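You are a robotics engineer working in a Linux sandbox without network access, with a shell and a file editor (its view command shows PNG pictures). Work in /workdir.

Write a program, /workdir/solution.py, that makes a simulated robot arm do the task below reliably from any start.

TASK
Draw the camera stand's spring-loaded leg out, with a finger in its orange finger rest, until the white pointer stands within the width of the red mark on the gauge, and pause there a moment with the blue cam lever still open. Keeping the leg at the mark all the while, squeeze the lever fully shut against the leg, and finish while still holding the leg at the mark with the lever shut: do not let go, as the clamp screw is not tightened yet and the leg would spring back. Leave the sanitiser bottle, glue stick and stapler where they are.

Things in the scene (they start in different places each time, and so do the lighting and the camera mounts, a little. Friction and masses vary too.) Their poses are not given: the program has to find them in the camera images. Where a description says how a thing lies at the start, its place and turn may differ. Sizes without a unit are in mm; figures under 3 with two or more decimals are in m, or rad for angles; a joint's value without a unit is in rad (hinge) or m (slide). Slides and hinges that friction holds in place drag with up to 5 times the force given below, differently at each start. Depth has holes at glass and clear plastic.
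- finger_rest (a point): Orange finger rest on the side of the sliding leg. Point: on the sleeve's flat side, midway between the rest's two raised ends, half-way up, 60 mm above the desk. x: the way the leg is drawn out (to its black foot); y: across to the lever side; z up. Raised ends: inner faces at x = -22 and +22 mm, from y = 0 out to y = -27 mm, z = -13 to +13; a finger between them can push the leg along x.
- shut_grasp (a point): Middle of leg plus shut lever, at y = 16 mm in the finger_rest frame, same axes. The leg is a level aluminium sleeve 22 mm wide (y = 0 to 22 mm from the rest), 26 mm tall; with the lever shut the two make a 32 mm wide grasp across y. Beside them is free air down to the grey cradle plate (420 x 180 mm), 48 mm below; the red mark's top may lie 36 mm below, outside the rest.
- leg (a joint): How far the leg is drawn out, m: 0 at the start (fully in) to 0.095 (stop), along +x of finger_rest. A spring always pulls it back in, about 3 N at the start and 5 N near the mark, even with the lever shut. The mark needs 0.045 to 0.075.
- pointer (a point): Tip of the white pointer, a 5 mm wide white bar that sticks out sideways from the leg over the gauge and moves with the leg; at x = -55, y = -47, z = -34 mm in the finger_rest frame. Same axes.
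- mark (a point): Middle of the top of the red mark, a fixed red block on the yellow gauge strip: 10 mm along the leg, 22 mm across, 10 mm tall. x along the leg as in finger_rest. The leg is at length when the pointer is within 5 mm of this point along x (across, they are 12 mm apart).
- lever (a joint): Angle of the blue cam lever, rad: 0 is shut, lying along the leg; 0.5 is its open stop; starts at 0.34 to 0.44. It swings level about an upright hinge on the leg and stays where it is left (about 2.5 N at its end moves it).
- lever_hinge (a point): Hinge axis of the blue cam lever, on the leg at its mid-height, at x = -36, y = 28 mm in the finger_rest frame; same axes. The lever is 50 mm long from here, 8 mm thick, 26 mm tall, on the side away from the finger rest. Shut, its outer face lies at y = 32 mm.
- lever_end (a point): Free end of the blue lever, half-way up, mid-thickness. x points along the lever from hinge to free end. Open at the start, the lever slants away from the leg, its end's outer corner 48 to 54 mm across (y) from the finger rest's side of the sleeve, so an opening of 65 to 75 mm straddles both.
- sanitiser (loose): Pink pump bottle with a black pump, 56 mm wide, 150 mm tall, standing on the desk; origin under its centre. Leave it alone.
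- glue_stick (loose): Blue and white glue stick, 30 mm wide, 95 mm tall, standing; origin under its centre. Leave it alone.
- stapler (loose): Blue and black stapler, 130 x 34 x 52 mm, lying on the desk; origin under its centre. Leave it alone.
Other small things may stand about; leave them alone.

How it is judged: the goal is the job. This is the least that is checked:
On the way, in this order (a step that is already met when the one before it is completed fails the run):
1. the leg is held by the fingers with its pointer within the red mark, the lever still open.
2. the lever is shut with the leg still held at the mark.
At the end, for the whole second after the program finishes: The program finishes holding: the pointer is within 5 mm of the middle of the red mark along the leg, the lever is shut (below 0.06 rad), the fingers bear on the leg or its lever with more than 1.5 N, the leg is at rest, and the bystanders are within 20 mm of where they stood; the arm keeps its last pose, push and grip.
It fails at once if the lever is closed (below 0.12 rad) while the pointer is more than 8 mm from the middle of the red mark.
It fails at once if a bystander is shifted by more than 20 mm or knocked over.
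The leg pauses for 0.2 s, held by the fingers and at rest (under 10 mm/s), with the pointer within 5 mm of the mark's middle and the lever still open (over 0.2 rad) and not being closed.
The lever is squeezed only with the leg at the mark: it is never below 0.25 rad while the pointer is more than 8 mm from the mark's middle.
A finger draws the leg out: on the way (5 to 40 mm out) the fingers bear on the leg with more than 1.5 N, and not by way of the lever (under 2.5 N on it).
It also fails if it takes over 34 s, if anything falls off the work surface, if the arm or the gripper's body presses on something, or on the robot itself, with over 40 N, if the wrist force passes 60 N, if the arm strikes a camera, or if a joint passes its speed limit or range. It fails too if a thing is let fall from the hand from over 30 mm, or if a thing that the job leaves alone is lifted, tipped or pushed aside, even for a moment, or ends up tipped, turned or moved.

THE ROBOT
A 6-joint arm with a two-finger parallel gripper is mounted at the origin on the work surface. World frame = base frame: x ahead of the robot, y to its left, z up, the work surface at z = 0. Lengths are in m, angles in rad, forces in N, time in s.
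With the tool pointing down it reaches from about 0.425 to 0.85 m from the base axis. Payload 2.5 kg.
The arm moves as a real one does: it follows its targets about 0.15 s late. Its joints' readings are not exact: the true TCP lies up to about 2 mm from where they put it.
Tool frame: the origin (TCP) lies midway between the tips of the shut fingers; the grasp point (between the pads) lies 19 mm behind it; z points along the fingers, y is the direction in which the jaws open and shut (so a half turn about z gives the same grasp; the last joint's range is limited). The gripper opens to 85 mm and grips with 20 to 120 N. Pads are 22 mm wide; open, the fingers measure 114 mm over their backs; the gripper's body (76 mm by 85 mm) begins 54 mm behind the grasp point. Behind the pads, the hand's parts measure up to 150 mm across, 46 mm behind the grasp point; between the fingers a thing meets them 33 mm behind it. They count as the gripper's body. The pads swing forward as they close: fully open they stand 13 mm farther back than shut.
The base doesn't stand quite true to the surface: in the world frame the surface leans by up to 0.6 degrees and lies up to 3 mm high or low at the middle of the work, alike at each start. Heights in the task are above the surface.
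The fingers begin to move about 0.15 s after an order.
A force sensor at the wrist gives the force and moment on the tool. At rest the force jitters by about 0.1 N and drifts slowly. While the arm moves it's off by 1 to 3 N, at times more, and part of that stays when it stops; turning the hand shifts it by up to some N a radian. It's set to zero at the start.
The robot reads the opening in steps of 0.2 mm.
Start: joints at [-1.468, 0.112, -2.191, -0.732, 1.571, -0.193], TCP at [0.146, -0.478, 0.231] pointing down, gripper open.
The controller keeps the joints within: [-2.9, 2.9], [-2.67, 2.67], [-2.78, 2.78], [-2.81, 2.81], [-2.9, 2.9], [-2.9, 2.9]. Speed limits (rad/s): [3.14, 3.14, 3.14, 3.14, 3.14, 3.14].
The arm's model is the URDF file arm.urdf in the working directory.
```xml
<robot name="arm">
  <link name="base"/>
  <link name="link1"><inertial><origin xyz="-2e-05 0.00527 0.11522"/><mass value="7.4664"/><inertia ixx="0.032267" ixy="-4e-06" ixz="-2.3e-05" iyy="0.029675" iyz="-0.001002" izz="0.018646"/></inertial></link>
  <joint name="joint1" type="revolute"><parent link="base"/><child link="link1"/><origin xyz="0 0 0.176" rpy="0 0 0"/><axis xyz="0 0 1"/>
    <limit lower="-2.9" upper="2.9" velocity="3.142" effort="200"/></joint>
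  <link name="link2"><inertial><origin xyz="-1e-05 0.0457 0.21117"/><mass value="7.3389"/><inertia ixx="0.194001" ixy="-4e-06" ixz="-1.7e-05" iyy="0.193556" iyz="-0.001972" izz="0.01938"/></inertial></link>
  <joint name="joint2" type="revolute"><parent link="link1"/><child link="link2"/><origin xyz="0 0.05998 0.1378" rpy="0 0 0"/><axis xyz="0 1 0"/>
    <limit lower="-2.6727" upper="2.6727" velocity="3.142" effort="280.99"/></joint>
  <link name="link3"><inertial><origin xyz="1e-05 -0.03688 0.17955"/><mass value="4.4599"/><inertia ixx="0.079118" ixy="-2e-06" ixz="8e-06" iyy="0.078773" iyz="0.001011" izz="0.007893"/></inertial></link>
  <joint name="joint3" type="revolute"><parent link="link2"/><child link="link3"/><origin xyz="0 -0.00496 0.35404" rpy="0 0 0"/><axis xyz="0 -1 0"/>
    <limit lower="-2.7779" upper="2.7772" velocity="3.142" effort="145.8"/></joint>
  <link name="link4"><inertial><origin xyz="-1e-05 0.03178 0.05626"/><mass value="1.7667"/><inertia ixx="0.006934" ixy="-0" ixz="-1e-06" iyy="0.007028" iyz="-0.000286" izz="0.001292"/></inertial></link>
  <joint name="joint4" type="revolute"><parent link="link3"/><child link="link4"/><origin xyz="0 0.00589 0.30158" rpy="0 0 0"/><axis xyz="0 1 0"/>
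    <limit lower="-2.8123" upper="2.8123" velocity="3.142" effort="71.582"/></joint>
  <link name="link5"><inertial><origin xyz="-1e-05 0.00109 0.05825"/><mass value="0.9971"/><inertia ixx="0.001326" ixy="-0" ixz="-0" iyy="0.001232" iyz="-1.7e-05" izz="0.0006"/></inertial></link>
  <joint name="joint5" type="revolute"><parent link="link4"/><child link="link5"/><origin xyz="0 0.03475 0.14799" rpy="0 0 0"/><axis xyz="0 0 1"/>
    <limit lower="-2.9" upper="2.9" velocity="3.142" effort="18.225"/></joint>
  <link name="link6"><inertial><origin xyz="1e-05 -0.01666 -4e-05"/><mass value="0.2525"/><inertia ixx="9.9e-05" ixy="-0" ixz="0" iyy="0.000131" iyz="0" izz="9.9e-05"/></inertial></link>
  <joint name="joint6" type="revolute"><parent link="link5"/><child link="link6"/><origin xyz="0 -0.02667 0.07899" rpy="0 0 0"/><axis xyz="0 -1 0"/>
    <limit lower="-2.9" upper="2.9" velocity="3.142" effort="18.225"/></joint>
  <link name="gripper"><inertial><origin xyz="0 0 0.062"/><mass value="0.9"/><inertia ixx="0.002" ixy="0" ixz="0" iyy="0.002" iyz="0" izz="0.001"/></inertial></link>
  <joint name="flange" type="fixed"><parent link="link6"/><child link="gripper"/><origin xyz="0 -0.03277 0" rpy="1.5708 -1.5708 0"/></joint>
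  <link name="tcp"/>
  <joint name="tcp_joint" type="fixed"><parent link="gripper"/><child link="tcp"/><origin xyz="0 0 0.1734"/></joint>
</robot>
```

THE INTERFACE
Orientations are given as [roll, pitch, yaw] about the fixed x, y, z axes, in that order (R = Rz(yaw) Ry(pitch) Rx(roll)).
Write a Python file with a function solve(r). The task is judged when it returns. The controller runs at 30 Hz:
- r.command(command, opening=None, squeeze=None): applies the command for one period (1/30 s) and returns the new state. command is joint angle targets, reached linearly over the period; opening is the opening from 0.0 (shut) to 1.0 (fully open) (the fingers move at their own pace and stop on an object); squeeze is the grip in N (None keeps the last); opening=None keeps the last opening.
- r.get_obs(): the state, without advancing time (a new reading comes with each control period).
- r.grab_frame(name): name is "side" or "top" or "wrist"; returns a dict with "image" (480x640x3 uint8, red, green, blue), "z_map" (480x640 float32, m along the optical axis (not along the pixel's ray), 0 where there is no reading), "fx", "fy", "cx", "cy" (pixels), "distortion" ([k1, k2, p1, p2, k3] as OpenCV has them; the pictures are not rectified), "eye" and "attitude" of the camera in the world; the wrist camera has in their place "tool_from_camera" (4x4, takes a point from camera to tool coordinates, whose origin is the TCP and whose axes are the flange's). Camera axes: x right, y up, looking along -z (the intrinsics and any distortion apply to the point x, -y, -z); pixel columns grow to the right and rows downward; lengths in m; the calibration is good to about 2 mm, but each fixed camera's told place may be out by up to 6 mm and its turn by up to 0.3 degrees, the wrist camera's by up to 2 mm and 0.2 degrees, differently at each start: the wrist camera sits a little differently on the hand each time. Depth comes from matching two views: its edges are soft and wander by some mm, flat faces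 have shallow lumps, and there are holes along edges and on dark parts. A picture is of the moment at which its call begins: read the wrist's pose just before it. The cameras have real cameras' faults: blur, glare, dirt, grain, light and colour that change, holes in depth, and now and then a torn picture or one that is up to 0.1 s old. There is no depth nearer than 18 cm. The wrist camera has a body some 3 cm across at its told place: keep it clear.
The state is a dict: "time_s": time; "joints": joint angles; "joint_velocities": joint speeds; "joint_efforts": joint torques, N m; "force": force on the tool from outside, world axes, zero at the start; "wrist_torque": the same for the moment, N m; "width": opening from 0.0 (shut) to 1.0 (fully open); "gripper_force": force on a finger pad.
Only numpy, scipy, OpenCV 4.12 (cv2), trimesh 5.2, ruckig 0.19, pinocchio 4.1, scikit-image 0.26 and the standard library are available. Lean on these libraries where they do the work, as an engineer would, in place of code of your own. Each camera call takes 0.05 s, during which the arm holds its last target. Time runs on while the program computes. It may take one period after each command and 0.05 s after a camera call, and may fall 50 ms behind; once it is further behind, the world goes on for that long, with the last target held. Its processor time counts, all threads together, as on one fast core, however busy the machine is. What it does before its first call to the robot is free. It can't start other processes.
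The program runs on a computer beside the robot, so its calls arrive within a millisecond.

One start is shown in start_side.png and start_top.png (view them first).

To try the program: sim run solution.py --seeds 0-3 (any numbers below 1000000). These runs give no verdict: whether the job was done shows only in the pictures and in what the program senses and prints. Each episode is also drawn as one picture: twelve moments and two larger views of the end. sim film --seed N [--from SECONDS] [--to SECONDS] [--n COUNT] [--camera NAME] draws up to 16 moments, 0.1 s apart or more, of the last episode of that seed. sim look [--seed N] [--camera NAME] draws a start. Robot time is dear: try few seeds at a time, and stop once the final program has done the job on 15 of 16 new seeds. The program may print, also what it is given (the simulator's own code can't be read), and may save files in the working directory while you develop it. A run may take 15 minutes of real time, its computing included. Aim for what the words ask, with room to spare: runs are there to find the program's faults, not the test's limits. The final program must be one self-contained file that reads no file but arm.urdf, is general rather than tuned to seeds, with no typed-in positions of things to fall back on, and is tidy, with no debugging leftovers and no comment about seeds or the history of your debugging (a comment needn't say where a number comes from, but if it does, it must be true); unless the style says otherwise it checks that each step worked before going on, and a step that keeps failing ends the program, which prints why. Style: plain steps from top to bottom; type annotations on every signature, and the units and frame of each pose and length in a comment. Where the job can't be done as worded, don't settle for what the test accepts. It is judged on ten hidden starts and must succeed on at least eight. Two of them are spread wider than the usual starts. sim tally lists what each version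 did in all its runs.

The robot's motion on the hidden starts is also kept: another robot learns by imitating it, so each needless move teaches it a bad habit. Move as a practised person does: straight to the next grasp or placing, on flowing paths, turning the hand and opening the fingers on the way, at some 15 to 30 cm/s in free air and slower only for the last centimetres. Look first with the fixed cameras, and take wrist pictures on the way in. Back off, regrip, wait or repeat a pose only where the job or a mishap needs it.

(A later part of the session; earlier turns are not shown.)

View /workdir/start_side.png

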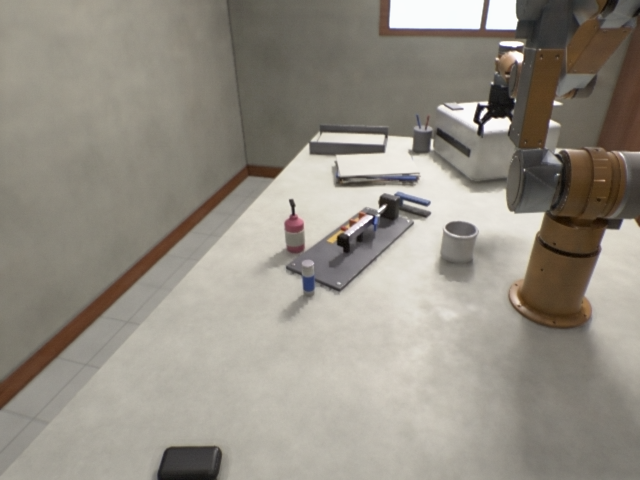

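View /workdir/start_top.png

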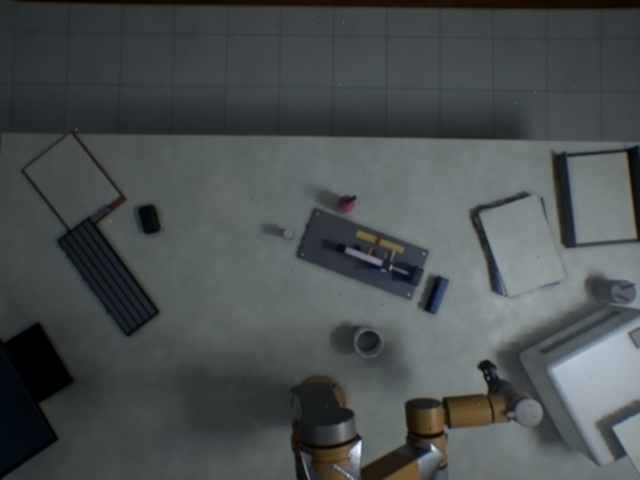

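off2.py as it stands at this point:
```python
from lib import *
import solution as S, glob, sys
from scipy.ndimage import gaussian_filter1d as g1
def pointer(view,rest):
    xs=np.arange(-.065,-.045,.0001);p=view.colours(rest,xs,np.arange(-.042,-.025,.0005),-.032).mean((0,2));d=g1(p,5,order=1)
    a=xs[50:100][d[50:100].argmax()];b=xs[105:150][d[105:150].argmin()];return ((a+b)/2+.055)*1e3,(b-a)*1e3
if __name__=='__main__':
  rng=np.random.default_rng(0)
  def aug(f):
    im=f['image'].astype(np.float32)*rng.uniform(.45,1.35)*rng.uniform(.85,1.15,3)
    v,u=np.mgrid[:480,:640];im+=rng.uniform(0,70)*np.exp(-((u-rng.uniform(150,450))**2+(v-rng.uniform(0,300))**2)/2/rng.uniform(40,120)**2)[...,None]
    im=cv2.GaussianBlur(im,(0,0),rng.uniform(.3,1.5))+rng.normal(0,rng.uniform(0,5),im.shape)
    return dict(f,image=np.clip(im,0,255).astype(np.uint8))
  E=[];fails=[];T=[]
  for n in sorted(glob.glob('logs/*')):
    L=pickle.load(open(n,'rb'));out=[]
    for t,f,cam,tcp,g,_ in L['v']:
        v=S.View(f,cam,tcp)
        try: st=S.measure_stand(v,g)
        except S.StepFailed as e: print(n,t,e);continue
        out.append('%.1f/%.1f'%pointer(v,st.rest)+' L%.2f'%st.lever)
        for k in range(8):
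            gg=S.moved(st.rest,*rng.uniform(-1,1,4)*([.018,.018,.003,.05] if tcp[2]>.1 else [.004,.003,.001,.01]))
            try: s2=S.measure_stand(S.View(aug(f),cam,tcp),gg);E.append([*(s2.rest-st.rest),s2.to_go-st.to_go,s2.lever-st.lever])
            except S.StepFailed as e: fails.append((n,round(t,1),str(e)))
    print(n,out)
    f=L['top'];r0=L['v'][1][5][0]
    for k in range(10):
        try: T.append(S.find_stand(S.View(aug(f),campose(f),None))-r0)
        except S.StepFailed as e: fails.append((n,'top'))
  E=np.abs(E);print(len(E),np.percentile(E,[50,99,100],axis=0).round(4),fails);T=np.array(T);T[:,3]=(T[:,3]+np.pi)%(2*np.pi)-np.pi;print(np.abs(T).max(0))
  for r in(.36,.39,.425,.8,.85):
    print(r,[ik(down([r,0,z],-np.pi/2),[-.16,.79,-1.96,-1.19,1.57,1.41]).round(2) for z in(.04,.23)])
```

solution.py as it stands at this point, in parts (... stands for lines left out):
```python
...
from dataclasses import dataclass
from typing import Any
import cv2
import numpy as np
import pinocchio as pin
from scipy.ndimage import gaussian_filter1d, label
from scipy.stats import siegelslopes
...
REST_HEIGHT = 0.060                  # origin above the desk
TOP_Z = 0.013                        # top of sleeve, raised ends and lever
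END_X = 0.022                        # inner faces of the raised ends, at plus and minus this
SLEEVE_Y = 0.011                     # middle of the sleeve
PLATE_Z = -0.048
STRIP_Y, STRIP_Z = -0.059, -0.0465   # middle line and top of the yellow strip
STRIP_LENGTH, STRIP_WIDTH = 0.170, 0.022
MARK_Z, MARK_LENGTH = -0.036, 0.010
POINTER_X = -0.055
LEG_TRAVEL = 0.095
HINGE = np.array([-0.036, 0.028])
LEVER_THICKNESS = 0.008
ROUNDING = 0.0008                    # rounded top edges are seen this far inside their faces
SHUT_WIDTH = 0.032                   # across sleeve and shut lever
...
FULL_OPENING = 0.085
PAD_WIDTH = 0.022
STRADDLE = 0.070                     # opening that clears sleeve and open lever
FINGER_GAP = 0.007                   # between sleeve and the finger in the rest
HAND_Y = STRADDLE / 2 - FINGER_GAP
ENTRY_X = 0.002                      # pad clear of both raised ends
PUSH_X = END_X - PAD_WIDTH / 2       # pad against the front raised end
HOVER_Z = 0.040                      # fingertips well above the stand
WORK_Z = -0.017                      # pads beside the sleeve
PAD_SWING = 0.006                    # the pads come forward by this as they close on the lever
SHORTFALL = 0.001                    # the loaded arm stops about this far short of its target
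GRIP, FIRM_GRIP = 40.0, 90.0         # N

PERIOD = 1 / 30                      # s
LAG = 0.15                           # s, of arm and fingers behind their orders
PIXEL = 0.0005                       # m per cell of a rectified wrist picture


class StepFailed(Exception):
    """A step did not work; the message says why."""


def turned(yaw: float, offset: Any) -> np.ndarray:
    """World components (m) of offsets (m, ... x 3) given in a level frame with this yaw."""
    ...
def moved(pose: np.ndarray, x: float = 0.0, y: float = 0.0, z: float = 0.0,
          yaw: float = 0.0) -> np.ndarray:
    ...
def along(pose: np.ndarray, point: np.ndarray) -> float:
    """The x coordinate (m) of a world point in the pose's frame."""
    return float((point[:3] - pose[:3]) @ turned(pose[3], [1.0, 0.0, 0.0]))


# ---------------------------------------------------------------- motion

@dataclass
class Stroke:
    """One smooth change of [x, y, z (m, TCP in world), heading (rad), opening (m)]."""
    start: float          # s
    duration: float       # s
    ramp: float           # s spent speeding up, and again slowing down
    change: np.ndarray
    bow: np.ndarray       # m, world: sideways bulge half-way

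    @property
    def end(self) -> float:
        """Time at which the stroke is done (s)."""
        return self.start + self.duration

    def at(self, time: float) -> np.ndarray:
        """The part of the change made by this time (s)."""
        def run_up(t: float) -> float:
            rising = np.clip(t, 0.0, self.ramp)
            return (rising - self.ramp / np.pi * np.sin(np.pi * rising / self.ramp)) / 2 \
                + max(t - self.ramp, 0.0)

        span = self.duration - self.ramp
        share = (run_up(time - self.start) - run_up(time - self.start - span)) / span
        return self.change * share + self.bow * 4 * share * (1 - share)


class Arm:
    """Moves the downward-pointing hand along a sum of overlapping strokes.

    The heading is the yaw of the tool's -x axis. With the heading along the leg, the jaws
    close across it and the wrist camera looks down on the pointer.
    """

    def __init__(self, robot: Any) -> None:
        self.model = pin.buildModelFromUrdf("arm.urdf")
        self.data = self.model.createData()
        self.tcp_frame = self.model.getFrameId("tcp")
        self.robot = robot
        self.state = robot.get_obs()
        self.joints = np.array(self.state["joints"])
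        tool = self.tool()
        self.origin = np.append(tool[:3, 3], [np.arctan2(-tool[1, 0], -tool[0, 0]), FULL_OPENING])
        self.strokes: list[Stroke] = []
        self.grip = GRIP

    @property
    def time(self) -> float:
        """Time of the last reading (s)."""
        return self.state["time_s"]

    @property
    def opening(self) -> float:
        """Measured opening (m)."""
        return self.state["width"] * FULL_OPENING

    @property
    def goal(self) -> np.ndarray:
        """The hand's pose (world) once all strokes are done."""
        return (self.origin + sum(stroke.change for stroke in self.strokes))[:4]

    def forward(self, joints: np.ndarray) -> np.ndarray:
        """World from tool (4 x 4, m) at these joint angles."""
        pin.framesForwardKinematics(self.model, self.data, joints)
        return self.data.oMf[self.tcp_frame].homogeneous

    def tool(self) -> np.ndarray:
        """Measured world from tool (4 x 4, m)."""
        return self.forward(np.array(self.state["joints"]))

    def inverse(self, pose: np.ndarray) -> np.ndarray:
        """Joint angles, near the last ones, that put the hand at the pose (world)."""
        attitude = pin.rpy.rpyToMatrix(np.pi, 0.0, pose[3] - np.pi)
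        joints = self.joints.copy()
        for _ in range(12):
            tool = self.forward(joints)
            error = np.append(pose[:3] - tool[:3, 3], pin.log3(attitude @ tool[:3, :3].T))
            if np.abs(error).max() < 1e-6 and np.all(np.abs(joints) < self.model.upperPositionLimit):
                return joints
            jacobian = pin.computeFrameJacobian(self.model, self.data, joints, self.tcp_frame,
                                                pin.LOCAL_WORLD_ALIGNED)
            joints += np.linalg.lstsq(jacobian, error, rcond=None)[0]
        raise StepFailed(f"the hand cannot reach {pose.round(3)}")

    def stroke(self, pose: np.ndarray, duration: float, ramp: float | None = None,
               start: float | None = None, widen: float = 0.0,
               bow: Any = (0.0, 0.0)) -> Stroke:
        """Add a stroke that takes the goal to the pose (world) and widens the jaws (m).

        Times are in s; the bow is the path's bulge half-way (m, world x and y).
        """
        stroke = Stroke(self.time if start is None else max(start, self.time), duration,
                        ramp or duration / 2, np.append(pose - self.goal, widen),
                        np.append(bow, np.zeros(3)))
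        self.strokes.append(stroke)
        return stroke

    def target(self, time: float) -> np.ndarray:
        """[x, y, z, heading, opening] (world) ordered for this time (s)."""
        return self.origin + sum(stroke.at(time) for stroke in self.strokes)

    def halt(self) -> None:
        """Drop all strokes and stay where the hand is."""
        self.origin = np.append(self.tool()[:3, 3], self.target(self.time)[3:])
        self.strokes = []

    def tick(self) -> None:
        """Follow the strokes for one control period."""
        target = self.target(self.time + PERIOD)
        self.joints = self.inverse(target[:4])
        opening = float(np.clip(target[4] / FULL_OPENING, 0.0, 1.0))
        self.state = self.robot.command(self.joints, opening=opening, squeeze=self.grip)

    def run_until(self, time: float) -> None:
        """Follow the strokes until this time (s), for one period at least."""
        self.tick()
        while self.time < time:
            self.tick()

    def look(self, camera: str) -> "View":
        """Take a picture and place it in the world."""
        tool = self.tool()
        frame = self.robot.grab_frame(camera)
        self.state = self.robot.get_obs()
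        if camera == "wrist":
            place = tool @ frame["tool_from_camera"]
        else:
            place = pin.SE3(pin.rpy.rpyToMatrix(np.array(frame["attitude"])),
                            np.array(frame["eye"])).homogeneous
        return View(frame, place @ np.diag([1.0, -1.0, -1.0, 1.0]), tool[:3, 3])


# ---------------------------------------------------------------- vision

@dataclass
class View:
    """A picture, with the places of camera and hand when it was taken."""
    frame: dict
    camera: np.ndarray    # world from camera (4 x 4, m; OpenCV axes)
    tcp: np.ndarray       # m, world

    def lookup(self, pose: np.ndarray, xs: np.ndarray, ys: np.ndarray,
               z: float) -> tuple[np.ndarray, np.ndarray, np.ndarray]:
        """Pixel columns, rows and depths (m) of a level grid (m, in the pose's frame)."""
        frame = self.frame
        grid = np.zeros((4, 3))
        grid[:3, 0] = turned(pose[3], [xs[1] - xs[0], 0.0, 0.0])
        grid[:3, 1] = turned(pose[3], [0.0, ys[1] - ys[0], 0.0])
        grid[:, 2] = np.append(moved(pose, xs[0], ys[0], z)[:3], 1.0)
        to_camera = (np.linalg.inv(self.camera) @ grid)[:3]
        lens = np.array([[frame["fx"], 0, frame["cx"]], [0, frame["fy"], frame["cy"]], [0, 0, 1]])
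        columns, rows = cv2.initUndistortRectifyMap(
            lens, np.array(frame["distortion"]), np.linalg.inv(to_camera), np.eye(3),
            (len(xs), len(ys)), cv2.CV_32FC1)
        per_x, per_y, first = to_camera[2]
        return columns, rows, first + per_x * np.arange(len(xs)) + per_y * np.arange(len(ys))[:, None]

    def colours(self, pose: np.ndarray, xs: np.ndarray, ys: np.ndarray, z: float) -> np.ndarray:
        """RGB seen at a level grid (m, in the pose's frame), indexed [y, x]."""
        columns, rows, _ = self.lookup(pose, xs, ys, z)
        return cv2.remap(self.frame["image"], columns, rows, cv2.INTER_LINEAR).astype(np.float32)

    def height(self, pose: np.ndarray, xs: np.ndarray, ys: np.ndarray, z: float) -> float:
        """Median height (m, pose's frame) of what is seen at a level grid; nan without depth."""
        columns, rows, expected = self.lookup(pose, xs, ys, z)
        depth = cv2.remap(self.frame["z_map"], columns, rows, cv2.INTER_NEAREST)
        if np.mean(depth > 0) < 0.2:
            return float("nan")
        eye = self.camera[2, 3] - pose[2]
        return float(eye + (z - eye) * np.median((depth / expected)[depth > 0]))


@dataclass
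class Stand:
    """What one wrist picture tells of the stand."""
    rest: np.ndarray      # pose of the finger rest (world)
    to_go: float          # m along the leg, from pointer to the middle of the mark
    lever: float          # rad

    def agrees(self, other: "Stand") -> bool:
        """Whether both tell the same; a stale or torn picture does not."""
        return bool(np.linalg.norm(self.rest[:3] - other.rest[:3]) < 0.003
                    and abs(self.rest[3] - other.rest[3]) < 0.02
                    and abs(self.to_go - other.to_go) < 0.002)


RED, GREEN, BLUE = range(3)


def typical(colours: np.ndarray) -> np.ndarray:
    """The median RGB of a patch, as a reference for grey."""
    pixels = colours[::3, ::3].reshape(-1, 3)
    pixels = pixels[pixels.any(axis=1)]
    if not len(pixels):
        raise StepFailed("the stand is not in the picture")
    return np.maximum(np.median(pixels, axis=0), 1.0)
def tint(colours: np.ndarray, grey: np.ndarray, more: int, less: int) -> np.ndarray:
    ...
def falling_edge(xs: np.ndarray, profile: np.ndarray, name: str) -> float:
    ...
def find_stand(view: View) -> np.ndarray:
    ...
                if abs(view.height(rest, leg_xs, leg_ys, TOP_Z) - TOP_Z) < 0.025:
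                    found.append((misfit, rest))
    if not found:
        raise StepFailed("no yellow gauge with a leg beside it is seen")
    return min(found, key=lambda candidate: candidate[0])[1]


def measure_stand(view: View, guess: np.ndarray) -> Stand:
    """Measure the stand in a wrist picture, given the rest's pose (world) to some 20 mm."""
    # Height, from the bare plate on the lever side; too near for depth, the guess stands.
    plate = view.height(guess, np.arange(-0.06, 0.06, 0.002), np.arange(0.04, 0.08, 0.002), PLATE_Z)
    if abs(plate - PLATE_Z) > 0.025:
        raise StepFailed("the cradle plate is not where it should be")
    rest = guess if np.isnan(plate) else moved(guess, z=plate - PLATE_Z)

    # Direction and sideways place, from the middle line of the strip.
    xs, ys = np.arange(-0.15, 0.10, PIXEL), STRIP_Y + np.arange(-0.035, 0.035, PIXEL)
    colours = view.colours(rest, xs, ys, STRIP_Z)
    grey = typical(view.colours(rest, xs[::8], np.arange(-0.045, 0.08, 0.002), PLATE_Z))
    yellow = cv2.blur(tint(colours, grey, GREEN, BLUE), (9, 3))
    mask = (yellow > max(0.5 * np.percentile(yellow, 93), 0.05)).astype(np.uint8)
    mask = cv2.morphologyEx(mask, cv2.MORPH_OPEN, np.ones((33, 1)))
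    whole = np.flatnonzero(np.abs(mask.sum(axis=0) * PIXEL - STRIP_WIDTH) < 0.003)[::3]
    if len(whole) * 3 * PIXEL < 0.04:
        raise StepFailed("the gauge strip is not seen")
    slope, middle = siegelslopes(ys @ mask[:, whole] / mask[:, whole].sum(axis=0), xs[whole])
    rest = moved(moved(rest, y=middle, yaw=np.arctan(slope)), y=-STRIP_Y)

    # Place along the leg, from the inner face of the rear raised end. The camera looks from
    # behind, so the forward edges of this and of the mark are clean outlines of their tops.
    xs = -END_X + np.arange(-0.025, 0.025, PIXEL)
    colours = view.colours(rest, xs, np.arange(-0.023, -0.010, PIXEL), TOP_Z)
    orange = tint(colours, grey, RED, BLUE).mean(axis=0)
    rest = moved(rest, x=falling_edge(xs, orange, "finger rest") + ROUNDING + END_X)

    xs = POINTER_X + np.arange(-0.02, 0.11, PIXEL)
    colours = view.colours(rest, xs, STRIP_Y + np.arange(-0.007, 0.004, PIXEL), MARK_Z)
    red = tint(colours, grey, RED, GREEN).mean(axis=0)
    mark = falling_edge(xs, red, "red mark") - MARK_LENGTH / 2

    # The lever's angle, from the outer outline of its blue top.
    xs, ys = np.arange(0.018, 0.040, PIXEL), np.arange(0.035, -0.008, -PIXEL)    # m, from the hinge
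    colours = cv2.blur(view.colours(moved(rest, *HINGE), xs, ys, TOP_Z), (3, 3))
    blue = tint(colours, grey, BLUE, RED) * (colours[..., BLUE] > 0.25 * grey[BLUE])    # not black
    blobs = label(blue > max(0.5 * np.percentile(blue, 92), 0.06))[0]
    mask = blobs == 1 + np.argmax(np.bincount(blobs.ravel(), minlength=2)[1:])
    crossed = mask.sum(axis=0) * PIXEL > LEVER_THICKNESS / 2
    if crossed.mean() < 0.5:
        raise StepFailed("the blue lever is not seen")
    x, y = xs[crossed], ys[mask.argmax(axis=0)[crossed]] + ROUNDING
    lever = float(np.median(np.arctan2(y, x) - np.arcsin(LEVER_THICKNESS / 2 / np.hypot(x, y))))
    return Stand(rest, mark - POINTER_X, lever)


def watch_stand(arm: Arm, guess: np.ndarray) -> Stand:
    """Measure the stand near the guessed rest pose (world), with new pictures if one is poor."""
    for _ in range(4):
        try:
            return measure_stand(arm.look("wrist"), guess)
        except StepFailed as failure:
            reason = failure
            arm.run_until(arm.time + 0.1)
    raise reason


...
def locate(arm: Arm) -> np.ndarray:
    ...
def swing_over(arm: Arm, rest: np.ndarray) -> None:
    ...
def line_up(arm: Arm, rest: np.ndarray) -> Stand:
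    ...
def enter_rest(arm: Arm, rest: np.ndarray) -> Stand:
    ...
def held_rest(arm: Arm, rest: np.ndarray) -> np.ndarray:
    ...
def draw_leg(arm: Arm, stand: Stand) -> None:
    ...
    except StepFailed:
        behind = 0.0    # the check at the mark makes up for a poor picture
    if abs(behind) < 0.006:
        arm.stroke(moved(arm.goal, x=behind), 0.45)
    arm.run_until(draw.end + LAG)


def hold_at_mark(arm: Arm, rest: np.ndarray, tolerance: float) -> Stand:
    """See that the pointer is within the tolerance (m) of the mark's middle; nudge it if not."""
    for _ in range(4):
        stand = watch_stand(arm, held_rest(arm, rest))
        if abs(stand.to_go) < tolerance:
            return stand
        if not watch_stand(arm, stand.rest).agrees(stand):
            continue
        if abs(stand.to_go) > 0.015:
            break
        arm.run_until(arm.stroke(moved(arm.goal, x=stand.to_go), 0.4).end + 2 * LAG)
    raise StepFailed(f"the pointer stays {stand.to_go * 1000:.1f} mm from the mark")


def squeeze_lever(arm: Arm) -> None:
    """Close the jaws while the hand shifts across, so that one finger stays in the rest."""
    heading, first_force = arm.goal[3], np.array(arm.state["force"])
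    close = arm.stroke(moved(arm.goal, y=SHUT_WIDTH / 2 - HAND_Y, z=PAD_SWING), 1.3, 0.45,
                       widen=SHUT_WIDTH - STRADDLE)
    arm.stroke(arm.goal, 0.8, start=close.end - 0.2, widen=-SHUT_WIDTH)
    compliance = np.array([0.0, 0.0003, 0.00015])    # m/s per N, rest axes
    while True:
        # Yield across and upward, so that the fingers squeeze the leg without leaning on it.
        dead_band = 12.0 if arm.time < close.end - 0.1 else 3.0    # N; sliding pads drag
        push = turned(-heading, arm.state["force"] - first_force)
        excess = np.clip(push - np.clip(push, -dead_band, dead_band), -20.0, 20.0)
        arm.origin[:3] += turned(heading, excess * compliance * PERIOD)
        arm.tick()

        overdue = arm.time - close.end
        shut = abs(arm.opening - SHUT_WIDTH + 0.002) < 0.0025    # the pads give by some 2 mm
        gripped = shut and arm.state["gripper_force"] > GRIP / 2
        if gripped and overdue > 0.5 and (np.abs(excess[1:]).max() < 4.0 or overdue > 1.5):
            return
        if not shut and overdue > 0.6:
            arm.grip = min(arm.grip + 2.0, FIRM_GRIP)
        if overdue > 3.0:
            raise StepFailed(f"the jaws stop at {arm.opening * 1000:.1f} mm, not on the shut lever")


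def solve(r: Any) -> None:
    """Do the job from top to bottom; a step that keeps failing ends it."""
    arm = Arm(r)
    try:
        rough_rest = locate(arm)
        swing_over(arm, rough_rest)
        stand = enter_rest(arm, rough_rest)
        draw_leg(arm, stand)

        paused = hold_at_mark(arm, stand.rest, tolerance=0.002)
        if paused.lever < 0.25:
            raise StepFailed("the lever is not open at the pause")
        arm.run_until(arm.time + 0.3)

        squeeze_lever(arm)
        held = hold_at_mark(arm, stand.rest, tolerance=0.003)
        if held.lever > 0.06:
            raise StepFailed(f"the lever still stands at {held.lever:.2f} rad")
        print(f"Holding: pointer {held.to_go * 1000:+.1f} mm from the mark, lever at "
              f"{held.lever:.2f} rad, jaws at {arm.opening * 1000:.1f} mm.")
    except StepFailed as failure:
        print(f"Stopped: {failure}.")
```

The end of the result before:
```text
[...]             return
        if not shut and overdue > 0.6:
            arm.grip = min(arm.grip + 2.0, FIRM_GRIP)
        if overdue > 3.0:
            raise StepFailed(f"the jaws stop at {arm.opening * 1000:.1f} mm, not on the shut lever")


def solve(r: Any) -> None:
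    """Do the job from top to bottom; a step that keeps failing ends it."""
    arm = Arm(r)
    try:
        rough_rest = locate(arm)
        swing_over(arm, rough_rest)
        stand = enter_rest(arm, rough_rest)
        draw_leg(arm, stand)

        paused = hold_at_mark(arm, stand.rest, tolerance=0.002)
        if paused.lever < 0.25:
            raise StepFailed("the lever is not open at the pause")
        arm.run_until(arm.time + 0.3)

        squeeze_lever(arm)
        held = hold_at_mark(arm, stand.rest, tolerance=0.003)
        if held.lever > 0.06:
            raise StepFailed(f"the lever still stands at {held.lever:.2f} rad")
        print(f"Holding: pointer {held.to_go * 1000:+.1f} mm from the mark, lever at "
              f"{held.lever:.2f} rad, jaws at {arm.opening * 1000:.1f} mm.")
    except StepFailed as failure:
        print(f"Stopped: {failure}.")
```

```bash
cd /workdir; python3 - <<'E'
s=open('solution.py').read()
def rep(a,b):
    global s
    assert a in s,a
    s=s.replace(a,b)
rep("(yellow > max(0.5 * np.percentile(yellow, 93), 0.05))","(yellow > np.maximum(0.5 * np.percentile(yellow, 85, axis=0), 0.04))")
rep('''with the places of camera and hand when it was taken''','''with the camera's place when it was taken''')
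rep("    tcp: np.ndarray       # m, world\n","")
rep(", -1.0, 1.0]), tool[:3, 3])",", -1.0, 1.0]))")
rep("\n\nRED, GREEN, BLUE = range(3)\n","")
rep("rectified wrist picture\n","rectified wrist picture\nRED, GREEN, BLUE = range(3)          # colour channels\n")
rep('''        def run_up(t: float) -> float:
''','''        def run_up(t: float) -> float:
            """Way covered after t (s) by a speed that rises smoothly from 0 to 1 and stays."""
''')
open('solution.py','w').write(s)
w=open('wrap.txt').read().replace("view.tcp","fkp()").replace("def measure_stand","def fkp():\n    m=pin.buildModelFromUrdf('arm.urdf');d=m.createData();pin.framesForwardKinematics(m,d,LOG['s'][-1][0]['joints']);return d.oMf[m.getFrameId('tcp')].translation.copy()\ndef measure_stand",1)
open('wrap.txt','w').write(w)
o=open('off2.py').read().replace("cam,tcp)","cam)").replace(",None))","))").replace("E.append([*(s2.rest-st.rest),s2.to_go-st.to_go,s2.lever-st.lever])","E.append([*(s2.rest-st.rest),s2.to_go-st.to_go,s2.lever-st.lever]);abs(E[-1][4])>.002 and print('OUT',n,t,np.round(E[-1],4))").replace("range(8)","range(20)")
open('off2.py','w').write(o)
E
python3 off2.py | grep -v '^logs'| head -12
cat solution.py wrap.txt - > dev.py <<'E'
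_look=Arm.look; _cmd=_R.command; N=[0]
def look(self,c):
    v=_look(self,c)
    if c=='wrist':
        N[0]+=1
        if N[0]==1: v.camera=v.camera.copy(); v.camera[:3,3]+=(self.tool()-self.forward(LOG['s'][-4][0]['joints']))[:3,3]
    return v
Arm.look=look
def cmd(s,q,opening=None,squeeze=None):
    o=dict(_cmd(s,q,opening,squeeze))
    if 3.7<o['time_s']<3.8: o['force']=o['force']+[0,0,15.]
    return o
_R.command=cmd
E
sim run dev.py --seeds 20
```

```text
OUT logs/0_45869.pkl 2.8 [-0.0004  0.0009 -0.0002  0.0075 -0.002  -0.0048]
OUT logs/10_46379.pkl 3.0 [-0.003  -0.0057 -0.0003 -0.0052  0.0059 -0.0696]
OUT logs/3_45869.pkl 4.45 [-0.013   0.003   0.      0.1806 -0.0088 -0.5372]
1132 [[1.000e-04 1.000e-04 1.000e-04 1.600e-03 1.000e-04 3.200e-03]
 [5.000e-04 5.000e-04 8.000e-04 9.600e-03 8.000e-04 2.920e-02]
 [1.300e-02 5.700e-03 1.000e-03 1.806e-01 8.800e-03 5.372e-01]] [('logs/0_45869.pkl', 2.8, 'the blue lever is not seen'), ('logs/0_45869.pkl', 2.8, 'the blue lever is not seen'), ('logs/0_45869.pkl', 7.6, 'the gauge strip is not seen'), ('logs/10_46379.pkl', 5.3, 'the gauge strip is not seen'), ('logs/10_46379.pkl', 7.8, 'the gauge strip is not seen'), ('logs/3_45869.pkl', 2.8, 'the blue lever is not seen'), ('logs/3_45869.pkl', 2.8, 'the blue lever is not seen'), ('logs/3_45869.pkl', 'top'), ('logs/4_45250.pkl', 7.3, 'the blue lever is not seen')]
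[0.0090931  0.01185014 0.00501555 0.04747652]
0.36 [array([-0.27,  0.93, -2.79, -2.14,  1.57,  1.3 ]), array([-0.27, -0.34, -2.57, -0.66,  1.57,  1.3 ])]
0.39 [array([-0.25,  0.82, -2.69, -1.94,  1.57,  1.32]), array([-0.25, -0.22, -2.5 , -0.71,  1.57,  1.32])]
0.425 [array([-0.23,  0.77, -2.57, -1.77,  1.57,  1.34]), array([-0.23, -0.1 , -2.41, -0.74,  1.57,  1.34])]
0.8 [array([-0.12,  1.17, -1.04, -0.64,  1.57,  1.45]), array([-0.12,  0.89, -0.93, -0.25,  1.57,  1.45])]
0.85 [array([-0.11,  1.33, -0.67, -0.43,  1.57,  1.46]), array([-0.11,  1.1 , -0.5 , -0.03,  1.57,  1.46])]
seed 20: ran (11.63 s)
  peaks (forces smoothed over 0.04 s; joint_speed as a share of its limit): {'wrist_N': 6.75, 'joint_speed': 0.24}
  printed:
      t=2.78 z=0.176 rest [6.0640e-01 2.0000e-04 3.6900e-02 1.5894e+00] tcp in rest [-26.2  43.9 139.3] togo 56.0 lever 0.423
      t=3.00 z=0.149 rest [ 0.5997 -0.014   0.0568  1.5827] tcp in rest [-5.  32.6 92.1] togo 56.4 lever 0.409
      t=3.22 z=0.108 rest [ 0.5994 -0.0139  0.0565  1.5774] tcp in rest [ 6.4 26.2 51.8] togo 56.6 lever 0.402
      t=4.50 z=0.096 rest [ 0.5996 -0.0142  0.0564  1.5844] tcp in rest [ 2.6 28.1 40. ] togo 56.5 lever 0.408
      t=4.72 z=0.096 rest [ 0.5997 -0.0141  0.0563  1.5862] tcp in rest [ 2.6 28.4 40. ] togo 56.4 lever 0.411
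      t=6.37 z=0.040 rest [0.5991 0.0115 0.0563 1.5862] tcp in rest [ 11.3  27.5 -16.4] togo 31.1 lever 0.405
      t=7.05 z=0.040 rest [0.5984 0.0422 0.0564 1.5862] tcp in rest [ 11.3  27.3 -16.5] togo 0.5 lever 0.403
      t=9.23 z=0.045 rest [0.5984 0.0431 0.0564 1.5862] tcp in rest [ 11.4  15.5 -11.5] togo -0.3 lever -0.007
    Holding: pointer -0.3 mm from the mark, lever at -0.01 rad, jaws at 30.1 mm.
    logs/11_47344.pkl
seed 20 drawn, picture: /workdir/pics/film_24_20.png
1 run
```

```bash
cd /workdir; python3 - <<'E'
s=open('solution.py').read()
def rep(a,b):
    global s
    assert a in s,a
    s=s.replace(a,b)
rep('''    if abs(plate - PLATE_Z) > 0.025:
        raise StepFailed("the cradle plate is not where it should be")
    rest = guess if np.isnan(plate) else moved(guess, z=plate - PLATE_Z)
''','''    rest = guess if np.isnan(plate) else moved(guess, z=plate - PLATE_Z)
    if abs(rest[2] - REST_HEIGHT) > 0.014:
        raise StepFailed("the cradle plate does not seem to lie on the desk")
''')
a=s.index("    # The lever's angle, from");b=s.index("def watch_stand")
s=s[:a-1]+"    return Stand(rest, mark - POINTER_X, lever_angle(view, rest, grey))\n\n\n"+s[b:]
rep("def measure_stand(",'''def lever_angle(view: View, rest: np.ndarray, grey: np.ndarray) -> float:
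    """Angle (rad) of the blue lever's outer outline, given the rest (pose, world); nan if unseen."""
    xs, ys = np.arange(0.018, 0.040, PIXEL), np.arange(0.035, -0.008, -PIXEL)    # m, from the hinge
    colours = cv2.blur(view.colours(moved(rest, *HINGE), xs, ys, TOP_Z), (3, 3))
    blue = tint(colours, grey, BLUE, RED) * (colours[..., BLUE] > 0.25 * grey[BLUE])    # not black
    blobs = label(blue > max(0.5 * np.percentile(blue, 92), 0.05))[0]
    mask = blobs == 1 + np.argmax(np.bincount(blobs.ravel(), minlength=2)[1:])
    crossed = mask.sum(axis=0) * PIXEL > LEVER_THICKNESS / 2
    if crossed.mean() < 0.3:
        return float("nan")
    x, y = xs[crossed], ys[mask.argmax(axis=0)[crossed]] + ROUNDING
    return float(np.median(np.arctan2(y, x) - np.arcsin(LEVER_THICKNESS / 2 / np.hypot(x, y))))


def measure_stand(''')
rep("    lever: float          # rad\n","    lever: float          # rad, nan if unseen\n")
a=s.index("def hold_at_mark");b=s.index("def squeeze_lever")
s=s[:a]+'''def hold_at_mark(arm: Arm, rest: np.ndarray, tolerance: float, lever: tuple[float, float]) -> Stand:
    """See that the pointer is within the tolerance (m) of the mark's middle, nudging it if not,
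    and that the lever lies in the given range (rad). The rest is its first pose (world)."""
    for _ in range(5):
        stand = watch_stand(arm, held_rest(arm, rest))
        if abs(stand.to_go) < tolerance:
            if lever[0] < stand.lever < lever[1]:
                return stand
            arm.run_until(arm.time + 0.1)
        elif abs(stand.to_go) < 0.015 and watch_stand(arm, stand.rest).agrees(stand):
            arm.run_until(arm.stroke(moved(arm.goal, x=stand.to_go), 0.4).end + 2 * LAG)
    raise StepFailed(f"the pointer is {stand.to_go * 1000:.1f} mm from the mark and the lever at "
                     f"{stand.lever:.2f} rad, where {lever[0]} to {lever[1]} is wanted")


'''+s[b:]
rep('''        paused = hold_at_mark(arm, stand.rest, tolerance=0.002)
        if paused.lever < 0.25:
            raise StepFailed("the lever is not open at the pause")
        arm.run_until(arm.time + 0.3)
''','''        hold_at_mark(arm, stand.rest, tolerance=0.002, lever=LEVER_OPEN)
        arm.run_until(arm.time + PAUSE)
''')
rep('''tolerance=0.003)
        if held.lever > 0.06:
            raise StepFailed(f"the lever still stands at {held.lever:.2f} rad")
''','''tolerance=0.003, lever=LEVER_SHUT)
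''')
rep("\nPERIOD =","\nLEVER_OPEN = (0.25, 0.6)             # rad, as seen by the wrist camera\nLEVER_SHUT = (-0.15, 0.06)           # rad, likewise\nPAUSE = 0.3                          # s at the mark before the squeeze begins\nPERIOD =")
open('solution.py','w').write(s)
E
python3 off2.py | grep '^logs' | cut -c1-170 | head -4; sim run solution.py --seeds 100-107
```

```text
logs/0_45869.pkl ['-0.7/5.6 L0.38', '-0.8/5.4 L0.38', '0.6/6.7 L0.35', '0.1/5.8 L0.36', '0.0/5.8 L-0.02']
logs/10_46379.pkl ['0.3/6.4 L0.36', '-0.1/6.2 L0.35', '0.7/6.6 L0.34', '0.4/6.0 L0.34', '0.3/5.8 L-0.02']
logs/11_47344.pkl 2.7833 the cradle plate does not seem to lie on the desk
logs/11_47344.pkl ['-0.5/5.6 L0.41', '0.4/5.5 L0.40', '-0.3/5.5 L0.41', '-0.4/5.5 L0.41', '0.3/6.1 L0.41', '-0.0/5.5 L0.40', '-0.2/5.4 L-0.01']
seed 100: ran (8.82 s)
  peaks (forces smoothed over 0.04 s; joint_speed as a share of its limit): {'wrist_N': 13.74, 'joint_speed': 0.31}
  printed:
    Holding: pointer -0.7 mm from the mark, lever at -0.02 rad, jaws at 30.1 mm.
seed 101: ran (9.0 s)
  peaks (forces smoothed over 0.04 s; joint_speed as a share of its limit): {'wrist_N': 12.33, 'joint_speed': 0.23}
  printed:
    Holding: pointer -0.7 mm from the mark, lever at 0.01 rad, jaws at 30.3 mm.
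seed 102: ran (9.0 s)
  peaks (forces smoothed over 0.04 s; joint_speed as a share of its limit): {'wrist_N': 7.67, 'joint_speed': 0.27}
  printed:
    Holding: pointer -0.4 mm from the mark, lever at -0.02 rad, jaws at 30.1 mm.
seed 103: ran (8.37 s)
  peaks (forces smoothed over 0.04 s; joint_speed as a share of its limit): {'wrist_N': 7.55, 'joint_speed': 0.22}
  printed:
    Holding: pointer -0.9 mm from the mark, lever at -0.02 rad, jaws at 30.3 mm.
seed 104: ran (9.6 s)
  peaks (forces smoothed over 0.04 s; joint_speed as a share of its limit): {'wrist_N': 17.18, 'joint_speed': 0.29}
  printed:
    Holding: pointer +0.0 mm from the mark, lever at -0.02 rad, jaws at 30.3 mm.
seed 105: ran (8.93 s)
  peaks (forces smoothed over 0.04 s; joint_speed as a share of its limit): {'wrist_N': 18.5, 'joint_speed': 0.24}
  printed:
    Holding: pointer +0.0 mm from the mark, lever at -0.04 rad, jaws at 30.3 mm.
seed 106: ran (8.0 s)
  peaks (forces smoothed over 0.04 s; joint_speed as a share of its limit): {'wrist_N': 8.08, 'joint_speed': 0.27}
  printed:
    Holding: pointer -0.9 mm from the mark, lever at -0.01 rad, jaws at 30.1 mm.
seed 107: ran (9.17 s)
  peaks (forces smoothed over 0.04 s; joint_speed as a share of its limit): {'wrist_N': 7.77, 'joint_speed': 0.21}
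  printed:
    Holding: pointer -1.0 mm from the mark, lever at 0.01 rad, jaws at 30.3 mm.
seed 100 drawn, picture: /workdir/pics/film_32_100.png
seed 101 drawn, picture: /workdir/pics/film_32_101.png
seed 102 drawn, picture: /workdir/pics/film_32_102.png
seed 103 drawn, picture: /workdir/pics/film_32_103.png
seed 104 drawn, picture: /workdir/pics/film_32_104.png
seed 105 drawn, picture: /workdir/pics/film_32_105.png
seed 106 drawn, picture: /workdir/pics/film_32_106.png
seed 107 drawn, picture: /workdir/pics/film_32_107.png
8 run
```

```bash
cd /workdir; sim run solution.py --seeds 108-115 | grep -v drawn; python3 - <<'E'
import cv2,glob,numpy as np
I=[]
for s in range(100,116):
    im=cv2.imread(glob.glob(f'pics/film_*_{s}.png')[0]);c=im[675:1125,:600][60:420,90:540].copy();cv2.putText(c,str(s),(380,25),0,.8,(0,255,255),2);I.append(c)
cv2.imwrite('w.png',np.vstack([np.hstack(I[i:i+4]) for i in range(0,16,4)]))
E
sim tally; sim film --seed 104 --from 3.2 --to 8.4 --n 16 --camera wrist
```

View /workdir/w.png

```text
seed 108: ran (9.0 s)
  peaks (forces smoothed over 0.04 s; joint_speed as a share of its limit): {'wrist_N': 13.5, 'joint_speed': 0.27}
  printed:
    Holding: pointer -0.5 mm from the mark, lever at -0.02 rad, jaws at 30.3 mm.
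seed 109: ran (8.93 s)
  peaks (forces smoothed over 0.04 s; joint_speed as a share of its limit): {'wrist_N': 9.35, 'joint_speed': 0.26}
  printed:
    Holding: pointer +0.3 mm from the mark, lever at -0.02 rad, jaws at 30.3 mm.
seed 110: ran (8.87 s)
  peaks (forces smoothed over 0.04 s; joint_speed as a share of its limit): {'wrist_N': 21.45, 'joint_speed': 0.24}
  printed:
    Holding: pointer -0.3 mm from the mark, lever at 0.01 rad, jaws at 30.1 mm.
seed 111: ran (9.07 s)
  peaks (forces smoothed over 0.04 s; joint_speed as a share of its limit): {'wrist_N': 12.31, 'joint_speed': 0.23}
  printed:
    Holding: pointer -0.1 mm from the mark, lever at -0.01 rad, jaws at 30.3 mm.
seed 112: ran (9.37 s)
  peaks (forces smoothed over 0.04 s; joint_speed as a share of its limit): {'wrist_N': 22.24, 'joint_speed': 0.31}
  printed:
    Holding: pointer +0.2 mm from the mark, lever at -0.06 rad, jaws at 30.3 mm.
seed 113: ran (8.07 s)
  peaks (forces smoothed over 0.04 s; joint_speed as a share of its limit): {'wrist_N': 13.11, 'joint_speed': 0.23}
  printed:
    Holding: pointer -1.1 mm from the mark, lever at 0.00 rad, jaws at 30.4 mm.
seed 114: ran (8.3 s)
  peaks (forces smoothed over 0.04 s; joint_speed as a share of its limit): {'wrist_N': 8.06, 'joint_speed': 0.21}
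  printed:
    Holding: pointer -0.6 mm from the mark, lever at -0.01 rad, jaws at 30.3 mm.
seed 115: ran (8.67 s)
  peaks (forces smoothed over 0.04 s; joint_speed as a share of its limit): {'wrist_N': 11.22, 'joint_speed': 0.2}
  printed:
    Holding: pointer +0.4 mm from the mark, lever at -0.01 rad, jaws at 30.3 mm.
8 run
version 1, grab.py: 8 runs, on seeds 0-7; peak wrist force 0 N, highest fall 0 mm, largest shift of a thing to be left alone 0 mm
version 2, survey.py: 4 runs, on seeds 0-3; peak wrist force 1 N, highest fall 0 mm, largest shift of a thing to be left alone 0 mm
version 3, dev.py: 2 runs, on seeds 0-1; peak wrist force 34 N, highest fall 0 mm, largest shift of a thing to be left alone 0 mm
version 4, dev.py: 4 runs, on seeds 0,2,6,8; peak wrist force 35 N, highest fall 0 mm, largest shift of a thing to be left alone 0 mm
version 5, dev.py: 5 runs, on seeds 6,20-23; peak wrist force 25 N, highest fall 0 mm, largest shift of a thing to be left alone 0 mm
version 6, dev.py: 1 runs, on seeds 20; peak wrist force 7 N, highest fall 0 mm, largest shift of a thing to be left alone 0 mm
version 7, solution.py as it stands: 16 runs, on seeds 100-115; peak wrist force 22 N, highest fall 0 mm, largest shift of a thing to be left alone 0 mm
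picture: /workdir/pics/part_0_104.png
```

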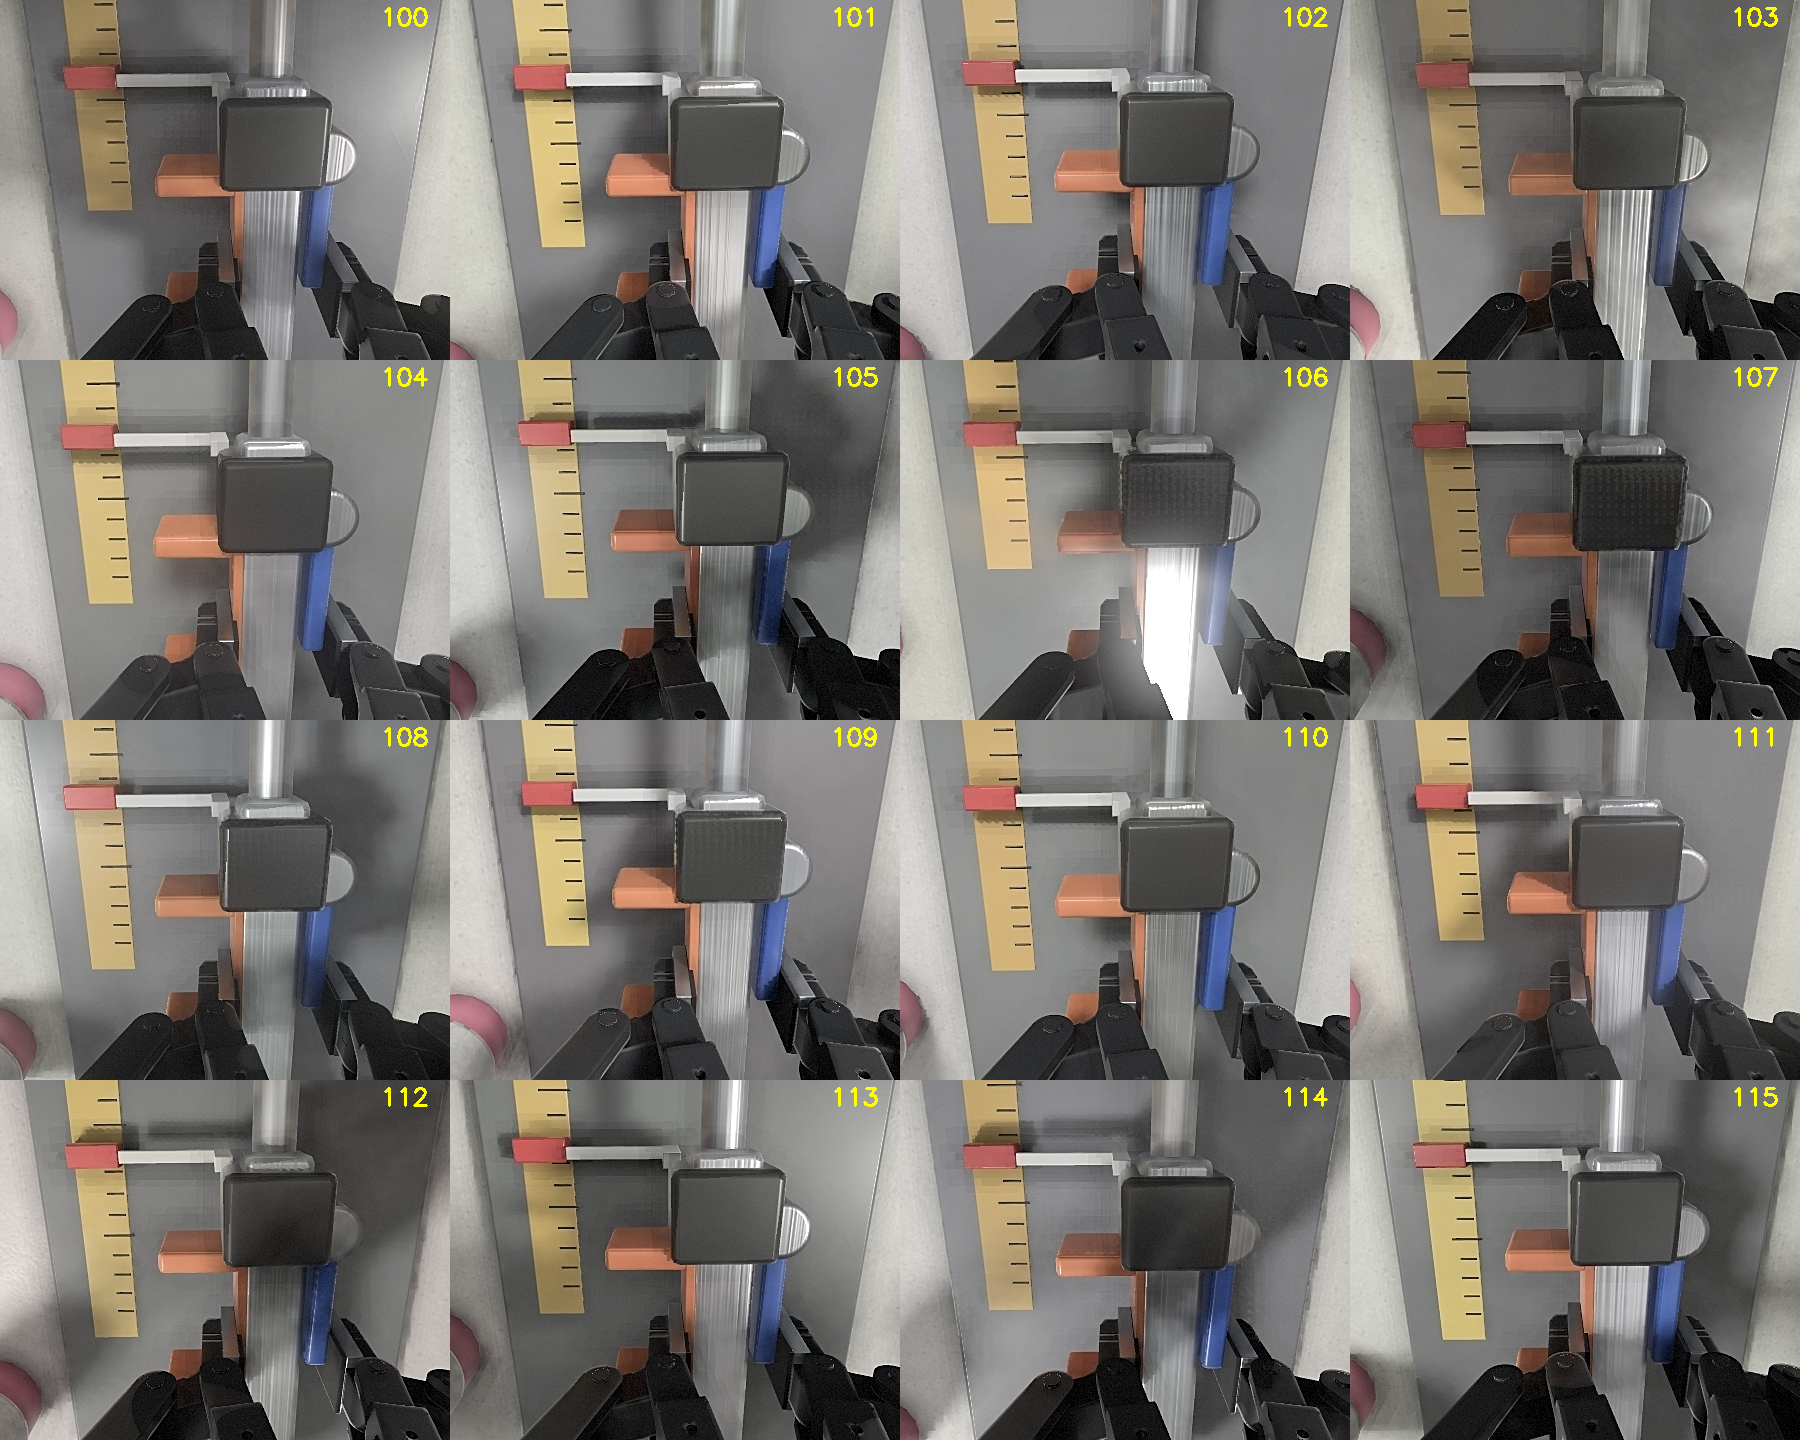

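View /workdir/pics/part_0_104.png

```bash
cd /workdir; rm -rf data wd logs __pycache__ dev.py grab.py survey.py lib.py v[1-4].py off*.py ov.py plot.py wrap.txt s.png t.png w.png; ls; grep -nE "seed|pickle|open\(" solution.py; sim tally | tail -1
```

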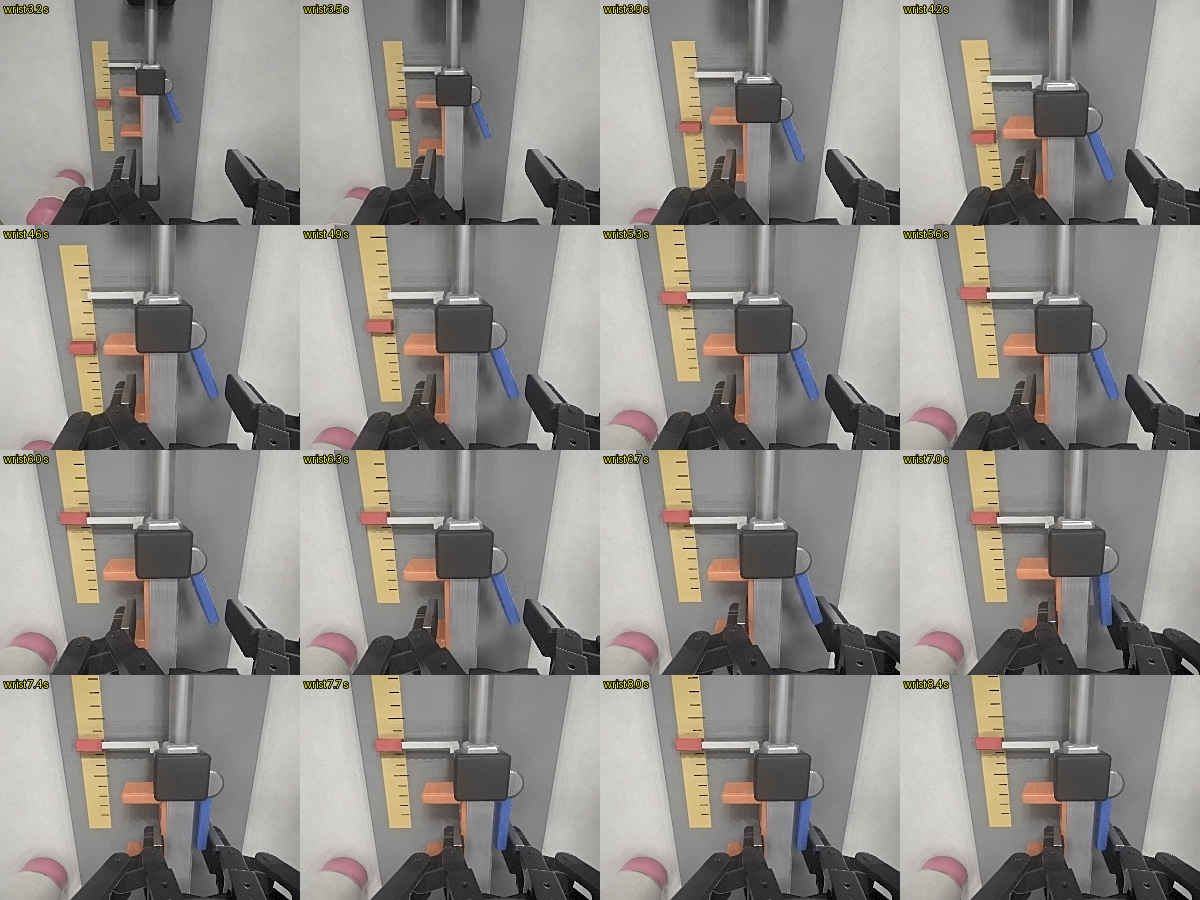

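```text
arm.urdf
pics
solution.py
start_side.png
start_top.png
version 7, solution.py as it stands: 16 runs, on seeds 100-115; peak wrist force 22 N, highest fall 0 mm, largest shift of a thing to be left alone 0 mm
```

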